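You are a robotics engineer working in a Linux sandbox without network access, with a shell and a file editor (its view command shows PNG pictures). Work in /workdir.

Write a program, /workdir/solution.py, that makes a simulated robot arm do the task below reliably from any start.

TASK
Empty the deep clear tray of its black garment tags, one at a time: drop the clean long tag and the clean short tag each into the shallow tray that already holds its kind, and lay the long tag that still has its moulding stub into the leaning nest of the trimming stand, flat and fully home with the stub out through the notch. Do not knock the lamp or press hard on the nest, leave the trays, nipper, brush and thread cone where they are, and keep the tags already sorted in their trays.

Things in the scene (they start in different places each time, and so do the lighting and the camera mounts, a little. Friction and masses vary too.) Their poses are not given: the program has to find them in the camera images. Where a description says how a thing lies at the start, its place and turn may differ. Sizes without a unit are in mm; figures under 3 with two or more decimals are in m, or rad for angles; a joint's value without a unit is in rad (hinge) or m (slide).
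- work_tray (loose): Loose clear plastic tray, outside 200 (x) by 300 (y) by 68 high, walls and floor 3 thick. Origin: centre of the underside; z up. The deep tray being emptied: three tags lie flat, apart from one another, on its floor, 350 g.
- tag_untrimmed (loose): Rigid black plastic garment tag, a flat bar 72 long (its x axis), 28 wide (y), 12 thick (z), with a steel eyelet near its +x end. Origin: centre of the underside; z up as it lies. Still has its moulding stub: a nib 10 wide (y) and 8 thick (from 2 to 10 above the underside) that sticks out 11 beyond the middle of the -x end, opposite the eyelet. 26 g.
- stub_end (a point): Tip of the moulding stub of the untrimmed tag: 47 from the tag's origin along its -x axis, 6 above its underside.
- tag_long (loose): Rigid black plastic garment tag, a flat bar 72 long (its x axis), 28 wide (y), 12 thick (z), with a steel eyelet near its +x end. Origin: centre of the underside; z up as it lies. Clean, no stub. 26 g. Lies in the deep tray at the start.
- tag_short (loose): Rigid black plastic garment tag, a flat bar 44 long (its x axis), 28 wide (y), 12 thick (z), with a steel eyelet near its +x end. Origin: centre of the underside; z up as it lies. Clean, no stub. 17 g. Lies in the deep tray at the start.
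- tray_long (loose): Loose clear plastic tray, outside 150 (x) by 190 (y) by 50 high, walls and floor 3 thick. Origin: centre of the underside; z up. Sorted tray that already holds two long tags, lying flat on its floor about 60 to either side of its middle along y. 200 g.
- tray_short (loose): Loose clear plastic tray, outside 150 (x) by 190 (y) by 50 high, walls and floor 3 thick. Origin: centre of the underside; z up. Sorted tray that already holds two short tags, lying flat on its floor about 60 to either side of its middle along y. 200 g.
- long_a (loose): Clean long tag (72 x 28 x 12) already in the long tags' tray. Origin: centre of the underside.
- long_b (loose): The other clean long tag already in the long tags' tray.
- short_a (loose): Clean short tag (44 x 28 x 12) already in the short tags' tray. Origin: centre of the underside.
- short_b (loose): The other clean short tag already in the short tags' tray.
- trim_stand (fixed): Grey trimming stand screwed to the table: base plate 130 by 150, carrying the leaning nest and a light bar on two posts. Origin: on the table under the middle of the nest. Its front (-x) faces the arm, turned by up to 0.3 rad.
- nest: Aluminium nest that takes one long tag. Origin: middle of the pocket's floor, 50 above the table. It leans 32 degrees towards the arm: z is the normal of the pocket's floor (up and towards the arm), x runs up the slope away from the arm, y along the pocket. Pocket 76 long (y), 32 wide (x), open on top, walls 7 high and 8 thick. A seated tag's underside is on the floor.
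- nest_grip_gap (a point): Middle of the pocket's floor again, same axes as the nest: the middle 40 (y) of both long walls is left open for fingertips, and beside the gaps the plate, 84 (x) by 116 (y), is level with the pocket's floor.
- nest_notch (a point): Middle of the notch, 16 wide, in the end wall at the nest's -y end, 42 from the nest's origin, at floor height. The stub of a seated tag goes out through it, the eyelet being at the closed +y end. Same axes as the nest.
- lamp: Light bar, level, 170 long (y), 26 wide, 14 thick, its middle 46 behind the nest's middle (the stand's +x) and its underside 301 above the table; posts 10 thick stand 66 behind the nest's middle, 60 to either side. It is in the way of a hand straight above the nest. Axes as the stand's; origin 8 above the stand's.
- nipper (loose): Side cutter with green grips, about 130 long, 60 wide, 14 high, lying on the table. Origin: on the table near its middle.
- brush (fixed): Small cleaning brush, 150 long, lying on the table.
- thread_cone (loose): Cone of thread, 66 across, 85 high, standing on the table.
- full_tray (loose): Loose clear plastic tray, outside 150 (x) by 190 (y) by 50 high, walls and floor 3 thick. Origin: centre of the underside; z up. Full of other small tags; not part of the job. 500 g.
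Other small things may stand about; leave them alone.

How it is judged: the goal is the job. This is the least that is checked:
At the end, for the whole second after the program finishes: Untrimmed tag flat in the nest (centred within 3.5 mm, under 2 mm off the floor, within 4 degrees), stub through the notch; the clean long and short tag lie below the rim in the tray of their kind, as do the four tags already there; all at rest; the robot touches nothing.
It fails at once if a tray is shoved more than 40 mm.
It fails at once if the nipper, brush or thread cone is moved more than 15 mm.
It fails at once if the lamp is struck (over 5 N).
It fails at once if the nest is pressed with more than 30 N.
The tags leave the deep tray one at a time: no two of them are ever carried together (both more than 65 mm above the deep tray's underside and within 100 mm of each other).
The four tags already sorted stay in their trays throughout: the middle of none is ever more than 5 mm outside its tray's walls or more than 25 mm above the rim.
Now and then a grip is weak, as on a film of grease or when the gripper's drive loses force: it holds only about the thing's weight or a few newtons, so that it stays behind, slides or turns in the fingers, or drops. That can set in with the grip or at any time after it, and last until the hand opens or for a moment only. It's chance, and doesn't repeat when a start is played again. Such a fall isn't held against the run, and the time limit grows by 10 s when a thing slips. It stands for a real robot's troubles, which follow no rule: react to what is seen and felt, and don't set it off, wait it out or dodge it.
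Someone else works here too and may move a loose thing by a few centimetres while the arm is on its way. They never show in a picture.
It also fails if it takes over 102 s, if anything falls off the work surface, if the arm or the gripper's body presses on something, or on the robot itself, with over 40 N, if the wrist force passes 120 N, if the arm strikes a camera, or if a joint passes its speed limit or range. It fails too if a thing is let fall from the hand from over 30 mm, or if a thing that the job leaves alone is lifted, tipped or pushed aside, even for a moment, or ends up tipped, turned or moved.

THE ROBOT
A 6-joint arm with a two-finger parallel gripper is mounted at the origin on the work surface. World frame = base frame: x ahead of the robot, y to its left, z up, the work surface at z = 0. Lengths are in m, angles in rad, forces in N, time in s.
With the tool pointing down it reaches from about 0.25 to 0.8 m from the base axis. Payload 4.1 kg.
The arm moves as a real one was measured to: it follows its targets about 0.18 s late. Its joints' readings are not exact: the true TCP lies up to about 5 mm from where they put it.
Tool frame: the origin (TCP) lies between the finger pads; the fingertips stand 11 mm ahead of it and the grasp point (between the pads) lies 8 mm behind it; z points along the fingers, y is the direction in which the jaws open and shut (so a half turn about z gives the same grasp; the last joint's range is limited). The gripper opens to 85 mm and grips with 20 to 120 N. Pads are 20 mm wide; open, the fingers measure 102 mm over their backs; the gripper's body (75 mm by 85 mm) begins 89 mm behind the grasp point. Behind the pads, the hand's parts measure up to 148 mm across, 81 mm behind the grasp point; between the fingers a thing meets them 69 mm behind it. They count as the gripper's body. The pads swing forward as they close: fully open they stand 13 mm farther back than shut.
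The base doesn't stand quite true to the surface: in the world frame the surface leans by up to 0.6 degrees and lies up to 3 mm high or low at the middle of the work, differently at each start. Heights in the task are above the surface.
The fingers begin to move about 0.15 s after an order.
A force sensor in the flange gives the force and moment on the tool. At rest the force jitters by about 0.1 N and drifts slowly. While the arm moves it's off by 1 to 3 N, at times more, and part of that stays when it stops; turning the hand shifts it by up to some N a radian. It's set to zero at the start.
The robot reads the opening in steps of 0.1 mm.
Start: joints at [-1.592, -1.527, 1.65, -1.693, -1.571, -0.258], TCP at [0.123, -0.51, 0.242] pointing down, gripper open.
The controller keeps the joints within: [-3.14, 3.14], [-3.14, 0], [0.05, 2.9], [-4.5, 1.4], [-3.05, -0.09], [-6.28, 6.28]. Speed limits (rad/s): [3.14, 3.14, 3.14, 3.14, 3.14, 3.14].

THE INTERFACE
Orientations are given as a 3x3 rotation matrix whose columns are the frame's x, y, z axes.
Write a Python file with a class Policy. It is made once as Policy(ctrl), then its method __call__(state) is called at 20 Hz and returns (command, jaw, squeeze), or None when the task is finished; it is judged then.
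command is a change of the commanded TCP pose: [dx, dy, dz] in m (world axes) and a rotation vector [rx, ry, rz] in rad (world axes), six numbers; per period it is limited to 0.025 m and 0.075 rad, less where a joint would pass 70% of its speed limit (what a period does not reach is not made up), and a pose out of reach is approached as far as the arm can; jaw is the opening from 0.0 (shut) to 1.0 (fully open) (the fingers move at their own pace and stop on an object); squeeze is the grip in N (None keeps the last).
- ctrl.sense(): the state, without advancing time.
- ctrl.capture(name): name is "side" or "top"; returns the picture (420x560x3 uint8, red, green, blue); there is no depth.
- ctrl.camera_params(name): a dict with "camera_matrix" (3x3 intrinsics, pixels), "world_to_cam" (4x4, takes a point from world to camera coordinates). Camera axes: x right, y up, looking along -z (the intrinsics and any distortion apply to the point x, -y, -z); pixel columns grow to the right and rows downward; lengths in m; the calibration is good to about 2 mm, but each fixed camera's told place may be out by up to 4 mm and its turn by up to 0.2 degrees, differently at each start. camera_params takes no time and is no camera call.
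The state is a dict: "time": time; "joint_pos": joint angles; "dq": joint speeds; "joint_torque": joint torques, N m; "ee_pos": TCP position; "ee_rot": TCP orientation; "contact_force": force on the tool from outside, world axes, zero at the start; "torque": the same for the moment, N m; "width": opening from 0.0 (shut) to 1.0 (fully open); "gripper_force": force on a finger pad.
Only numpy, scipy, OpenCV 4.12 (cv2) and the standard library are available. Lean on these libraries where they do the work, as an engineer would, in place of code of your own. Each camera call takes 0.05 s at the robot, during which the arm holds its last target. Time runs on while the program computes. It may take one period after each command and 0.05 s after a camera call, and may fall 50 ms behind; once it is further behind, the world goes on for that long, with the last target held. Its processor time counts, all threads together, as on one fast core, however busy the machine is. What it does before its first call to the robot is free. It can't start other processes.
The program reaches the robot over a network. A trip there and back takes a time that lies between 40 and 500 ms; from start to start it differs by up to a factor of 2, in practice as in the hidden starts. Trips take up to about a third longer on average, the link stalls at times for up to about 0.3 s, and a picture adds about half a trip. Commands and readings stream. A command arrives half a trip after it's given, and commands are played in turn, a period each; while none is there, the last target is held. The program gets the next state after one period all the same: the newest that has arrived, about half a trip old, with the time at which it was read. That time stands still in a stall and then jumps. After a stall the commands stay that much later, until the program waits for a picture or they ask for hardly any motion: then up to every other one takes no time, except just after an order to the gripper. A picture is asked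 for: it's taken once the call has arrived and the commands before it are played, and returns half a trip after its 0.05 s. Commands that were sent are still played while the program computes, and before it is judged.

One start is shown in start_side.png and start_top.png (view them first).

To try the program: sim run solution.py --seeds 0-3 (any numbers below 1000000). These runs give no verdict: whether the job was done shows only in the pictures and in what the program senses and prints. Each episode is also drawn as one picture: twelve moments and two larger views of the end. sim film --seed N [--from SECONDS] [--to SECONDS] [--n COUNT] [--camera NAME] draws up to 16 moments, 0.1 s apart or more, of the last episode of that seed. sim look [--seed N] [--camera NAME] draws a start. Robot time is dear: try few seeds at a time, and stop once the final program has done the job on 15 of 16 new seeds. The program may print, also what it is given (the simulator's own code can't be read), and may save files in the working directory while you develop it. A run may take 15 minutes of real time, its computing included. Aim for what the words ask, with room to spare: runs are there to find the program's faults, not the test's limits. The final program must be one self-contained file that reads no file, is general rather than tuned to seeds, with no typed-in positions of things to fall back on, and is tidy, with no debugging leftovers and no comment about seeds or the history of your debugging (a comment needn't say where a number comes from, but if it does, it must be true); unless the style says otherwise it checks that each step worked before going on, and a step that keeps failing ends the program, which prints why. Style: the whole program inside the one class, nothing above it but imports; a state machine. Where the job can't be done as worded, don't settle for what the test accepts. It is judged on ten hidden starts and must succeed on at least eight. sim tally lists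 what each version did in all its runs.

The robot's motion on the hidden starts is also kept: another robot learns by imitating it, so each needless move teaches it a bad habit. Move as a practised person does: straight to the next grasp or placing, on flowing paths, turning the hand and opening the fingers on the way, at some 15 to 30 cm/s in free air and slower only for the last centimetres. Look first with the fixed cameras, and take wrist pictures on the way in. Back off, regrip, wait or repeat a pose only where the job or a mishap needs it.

View /workdir/start_side.png

View /workdir/start_top.png

```bash
cd /workdir; ls -la; sim --help; sim run --help; sim look --help; sim film --help; nproc; python3 -c "import cv2,scipy,numpy;print(cv2.__version__,scipy.__version__,numpy.__version__)"; pip list 2>/dev/null
```

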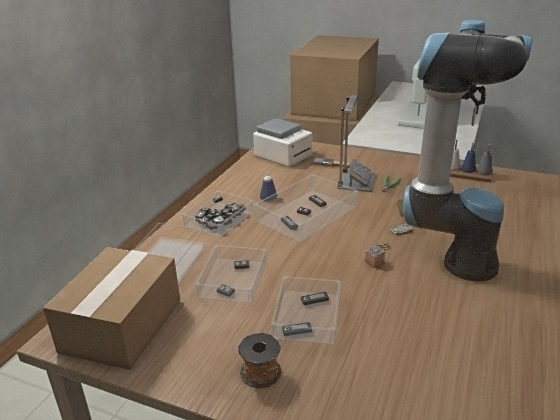

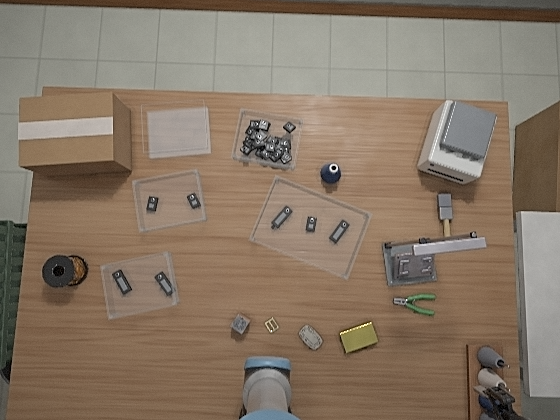

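```text
total 656
drwxr-xr-x  3 agent agent   4096 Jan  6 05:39 .
drwxr-xr-x 23 root  root    4096 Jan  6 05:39 ..
drwxr-xr-x  2 agent agent   4096 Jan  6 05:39 pics
-rw-r--r--  1 agent agent 323198 Jan  1  1970 start_side.png
-rw-r--r--  1 agent agent 332535 Jan  1  1970 start_top.png
usage: sim [-h] {run,look,film,tally} ...

positional arguments:
  {run,look,film,tally}

options:
  -h, --help            show this help message and exit
usage: sim run [-h] [--seeds SEEDS] [--film] program

positional arguments:
  program

options:
  -h, --help     show this help message and exit
  --seeds SEEDS
  --film
usage: sim look [-h] [--seed SEED] [--camera CAMERA]

options:
  -h, --help       show this help message and exit
  --seed SEED
  --camera CAMERA
usage: sim film [-h] [--seed SEED] [--from START] [--to STOP] [--n N]
                [--camera CAMERA]

options:
  -h, --help       show this help message and exit
  --seed SEED
  --from START
  --to STOP
  --n N
  --camera CAMERA
4
4.12.0 1.16.1 2.3.5
```

```bash
cd /workdir; mkdir -p data; cat > grab.py <<'E'
import numpy as np, cv2, pickle, time, os
class Policy:
    def __init__(s, ctrl):
        s.c=ctrl
        d={'state':ctrl.sense()}
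        for n in ('top','side'):
            d[n]=[ctrl.capture(n) for _ in range(4)]
            d[n+'_p']=ctrl.camera_params(n)
        d['state2']=ctrl.sense()
        k=len([f for f in os.listdir('/workdir/data') if f.endswith('.pkl')])
        tag='%08d'%(int(d['top'][0].astype(np.int64).sum())%10**8)
        pickle.dump(d,open('/workdir/data/g_%s.pkl'%tag,'wb'))
        print(tag, d['state'], d['state2']['time'], d['top_p'], d['side_p'], [a for a in dir(ctrl) if a[0]!='_'])
    def __call__(s, st): return None
E
sim run grab.py --seeds 0-1; ls data pics; sim look --seed 0; sim tally
```

```text
seed 0: ran (3.01 s)
  peaks (forces smoothed over 0.04 s; joint_speed as a share of its limit): {'wrist_N': 0.02, 'joint_speed': 0.0}
  printed:
    90002702 {'time': 0.0, 'joint_pos': array([-1.592124, -1.527108,  1.64964 , -1.693188, -1.5708  , -0.258156]), 'dq': array([ 1.12490378e-03, -1.22564225e-03, -3.09214719e-03, -9.53448804e-04,
           -2.76867250e-03,  2.17368098e-05]), 'joint_torque': array([-7.36705885e-02, -2.44993677e+01, -2.30077915e+01, -2.53706732e+00,
           -4.22401336e-03,  1.75051607e-03]), 'ee_pos': array([ 0.12314374, -0.51032303,  0.242142  ]), 'ee_rot': array([[ 2.34620670e-01, -9.72087003e-01, -6.79752594e-07],
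           [-9.72086993e-01, -2.34620667e-01,  1.40373215e-04],
           [-1.36614462e-04, -3.22736791e-05, -9.99999990e-01]]), 'contact_force': array([0., 0., 0.]), 'torque': array([-4.67192297e-05, -6.57354488e-04,  3.97640566e-04]), 'gripper_force': 0.0, 'width': 0.9996604215456675} 1.6583 {'camera_matrix': array([[392.92323679,   0.        , 287.50600634],
           [  0.        , 392.92323679, 210.97539128],
           [  0.        ,   0.        ,   1.        ]]), 'world_to_cam': array([[-0.00590488, -0.99997647, -0.00349189, -0.04010192],
           [ 0.99059623, -0.00632674,  0.13667147, -0.59979503],
           [-0.13669035, -0.00265202,  0.99061027, -1.12199599],
           [ 0.        ,  0.        ,  0.        ,  1.        ]])} {'camera_matrix': array([[530.51982268,   0.        , 285.39304236],
           [  0.        , 530.51982268, 207.40219614],
           [  0.        ,   0.        ,   1.        ]]), 'world_to_cam': array([[-0.91631103, -0.40023333,  0.01368883,  0.52999204],
           [ 0.20396768, -0.43701029,  0.87602465, -0.19266115],
           [-0.3446321 ,  0.80550313,  0.48207201, -1.54437974],
           [ 0.        ,  0.        ,  0.        ,  1.        ]])} ['IKError', 'camera_params', 'capture', 'sense']
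seed 1: ran (2.83 s)
  peaks (forces smoothed over 0.04 s; joint_speed as a share of its limit): {'wrist_N': 0.02, 'joint_speed': 0.0}
  printed:
    89151100 {'time': 0.0, 'joint_pos': array([-1.5921  , -1.527084,  1.649604, -1.693212, -1.570788, -0.258084]), 'dq': array([-0.00054393,  0.00044252, -0.00203499, -0.00058897,  0.0037675 ,
            0.00224035]), 'joint_torque': array([ 2.26955476e-01, -2.47627399e+01, -2.29789553e+01, -2.52574677e+00,
            1.39815248e-02,  4.15827378e-03]), 'ee_pos': array([ 0.1231591 , -0.51034162,  0.24214982]), 'ee_rot': array([[ 2.34574009e-01, -9.72098264e-01,  1.05472813e-05],
           [-9.72098259e-01, -2.34574007e-01,  1.04125744e-04],
           [-9.87463365e-05, -3.46781868e-05, -9.99999995e-01]]), 'contact_force': array([0., 0., 0.]), 'torque': array([0.00761911, 0.00507912, 0.00287097]), 'gripper_force': 0.0, 'width': 0.9996604215456675} 1.4917 {'camera_matrix': array([[392.92323679,   0.        , 287.50600634],
           [  0.        , 392.92323679, 210.97539128],
           [  0.        ,   0.        ,   1.        ]]), 'world_to_cam': array([[-0.02007169, -0.99979722, -0.00162665, -0.01902595],
           [ 0.99031306, -0.02010481,  0.13738934, -0.59860908],
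           [-0.13739419,  0.00114675,  0.99051579, -1.14312801],
           [ 0.        ,  0.        ,  0.        ,  1.        ]])} {'camera_matrix': array([[530.51982268,   0.        , 285.39304236],
           [  0.        , 530.51982268, 207.40219614],
           [  0.        ,   0.        ,   1.        ]]), 'world_to_cam': array([[-0.92494541, -0.3799028 , -0.01224161,  0.53963002],
           [ 0.174278  , -0.45249417,  0.87457201, -0.16907552],
           [-0.33779162,  0.80679792,  0.4847411 , -1.56604781],
           [ 0.        ,  0.        ,  0.        ,  1.        ]])} ['IKError', 'camera_params', 'capture', 'sense']
2 run
data:
g_89151100.pkl
g_90002702.pkl

pics:
picture: /workdir/pics/look_1.png
version 1, grab.py: 2 runs, on seeds 0-1; peak wrist force 0 N, highest fall 0 mm, largest shift of a thing to be left alone 0 mm
The program as it stands hasn't run.
```

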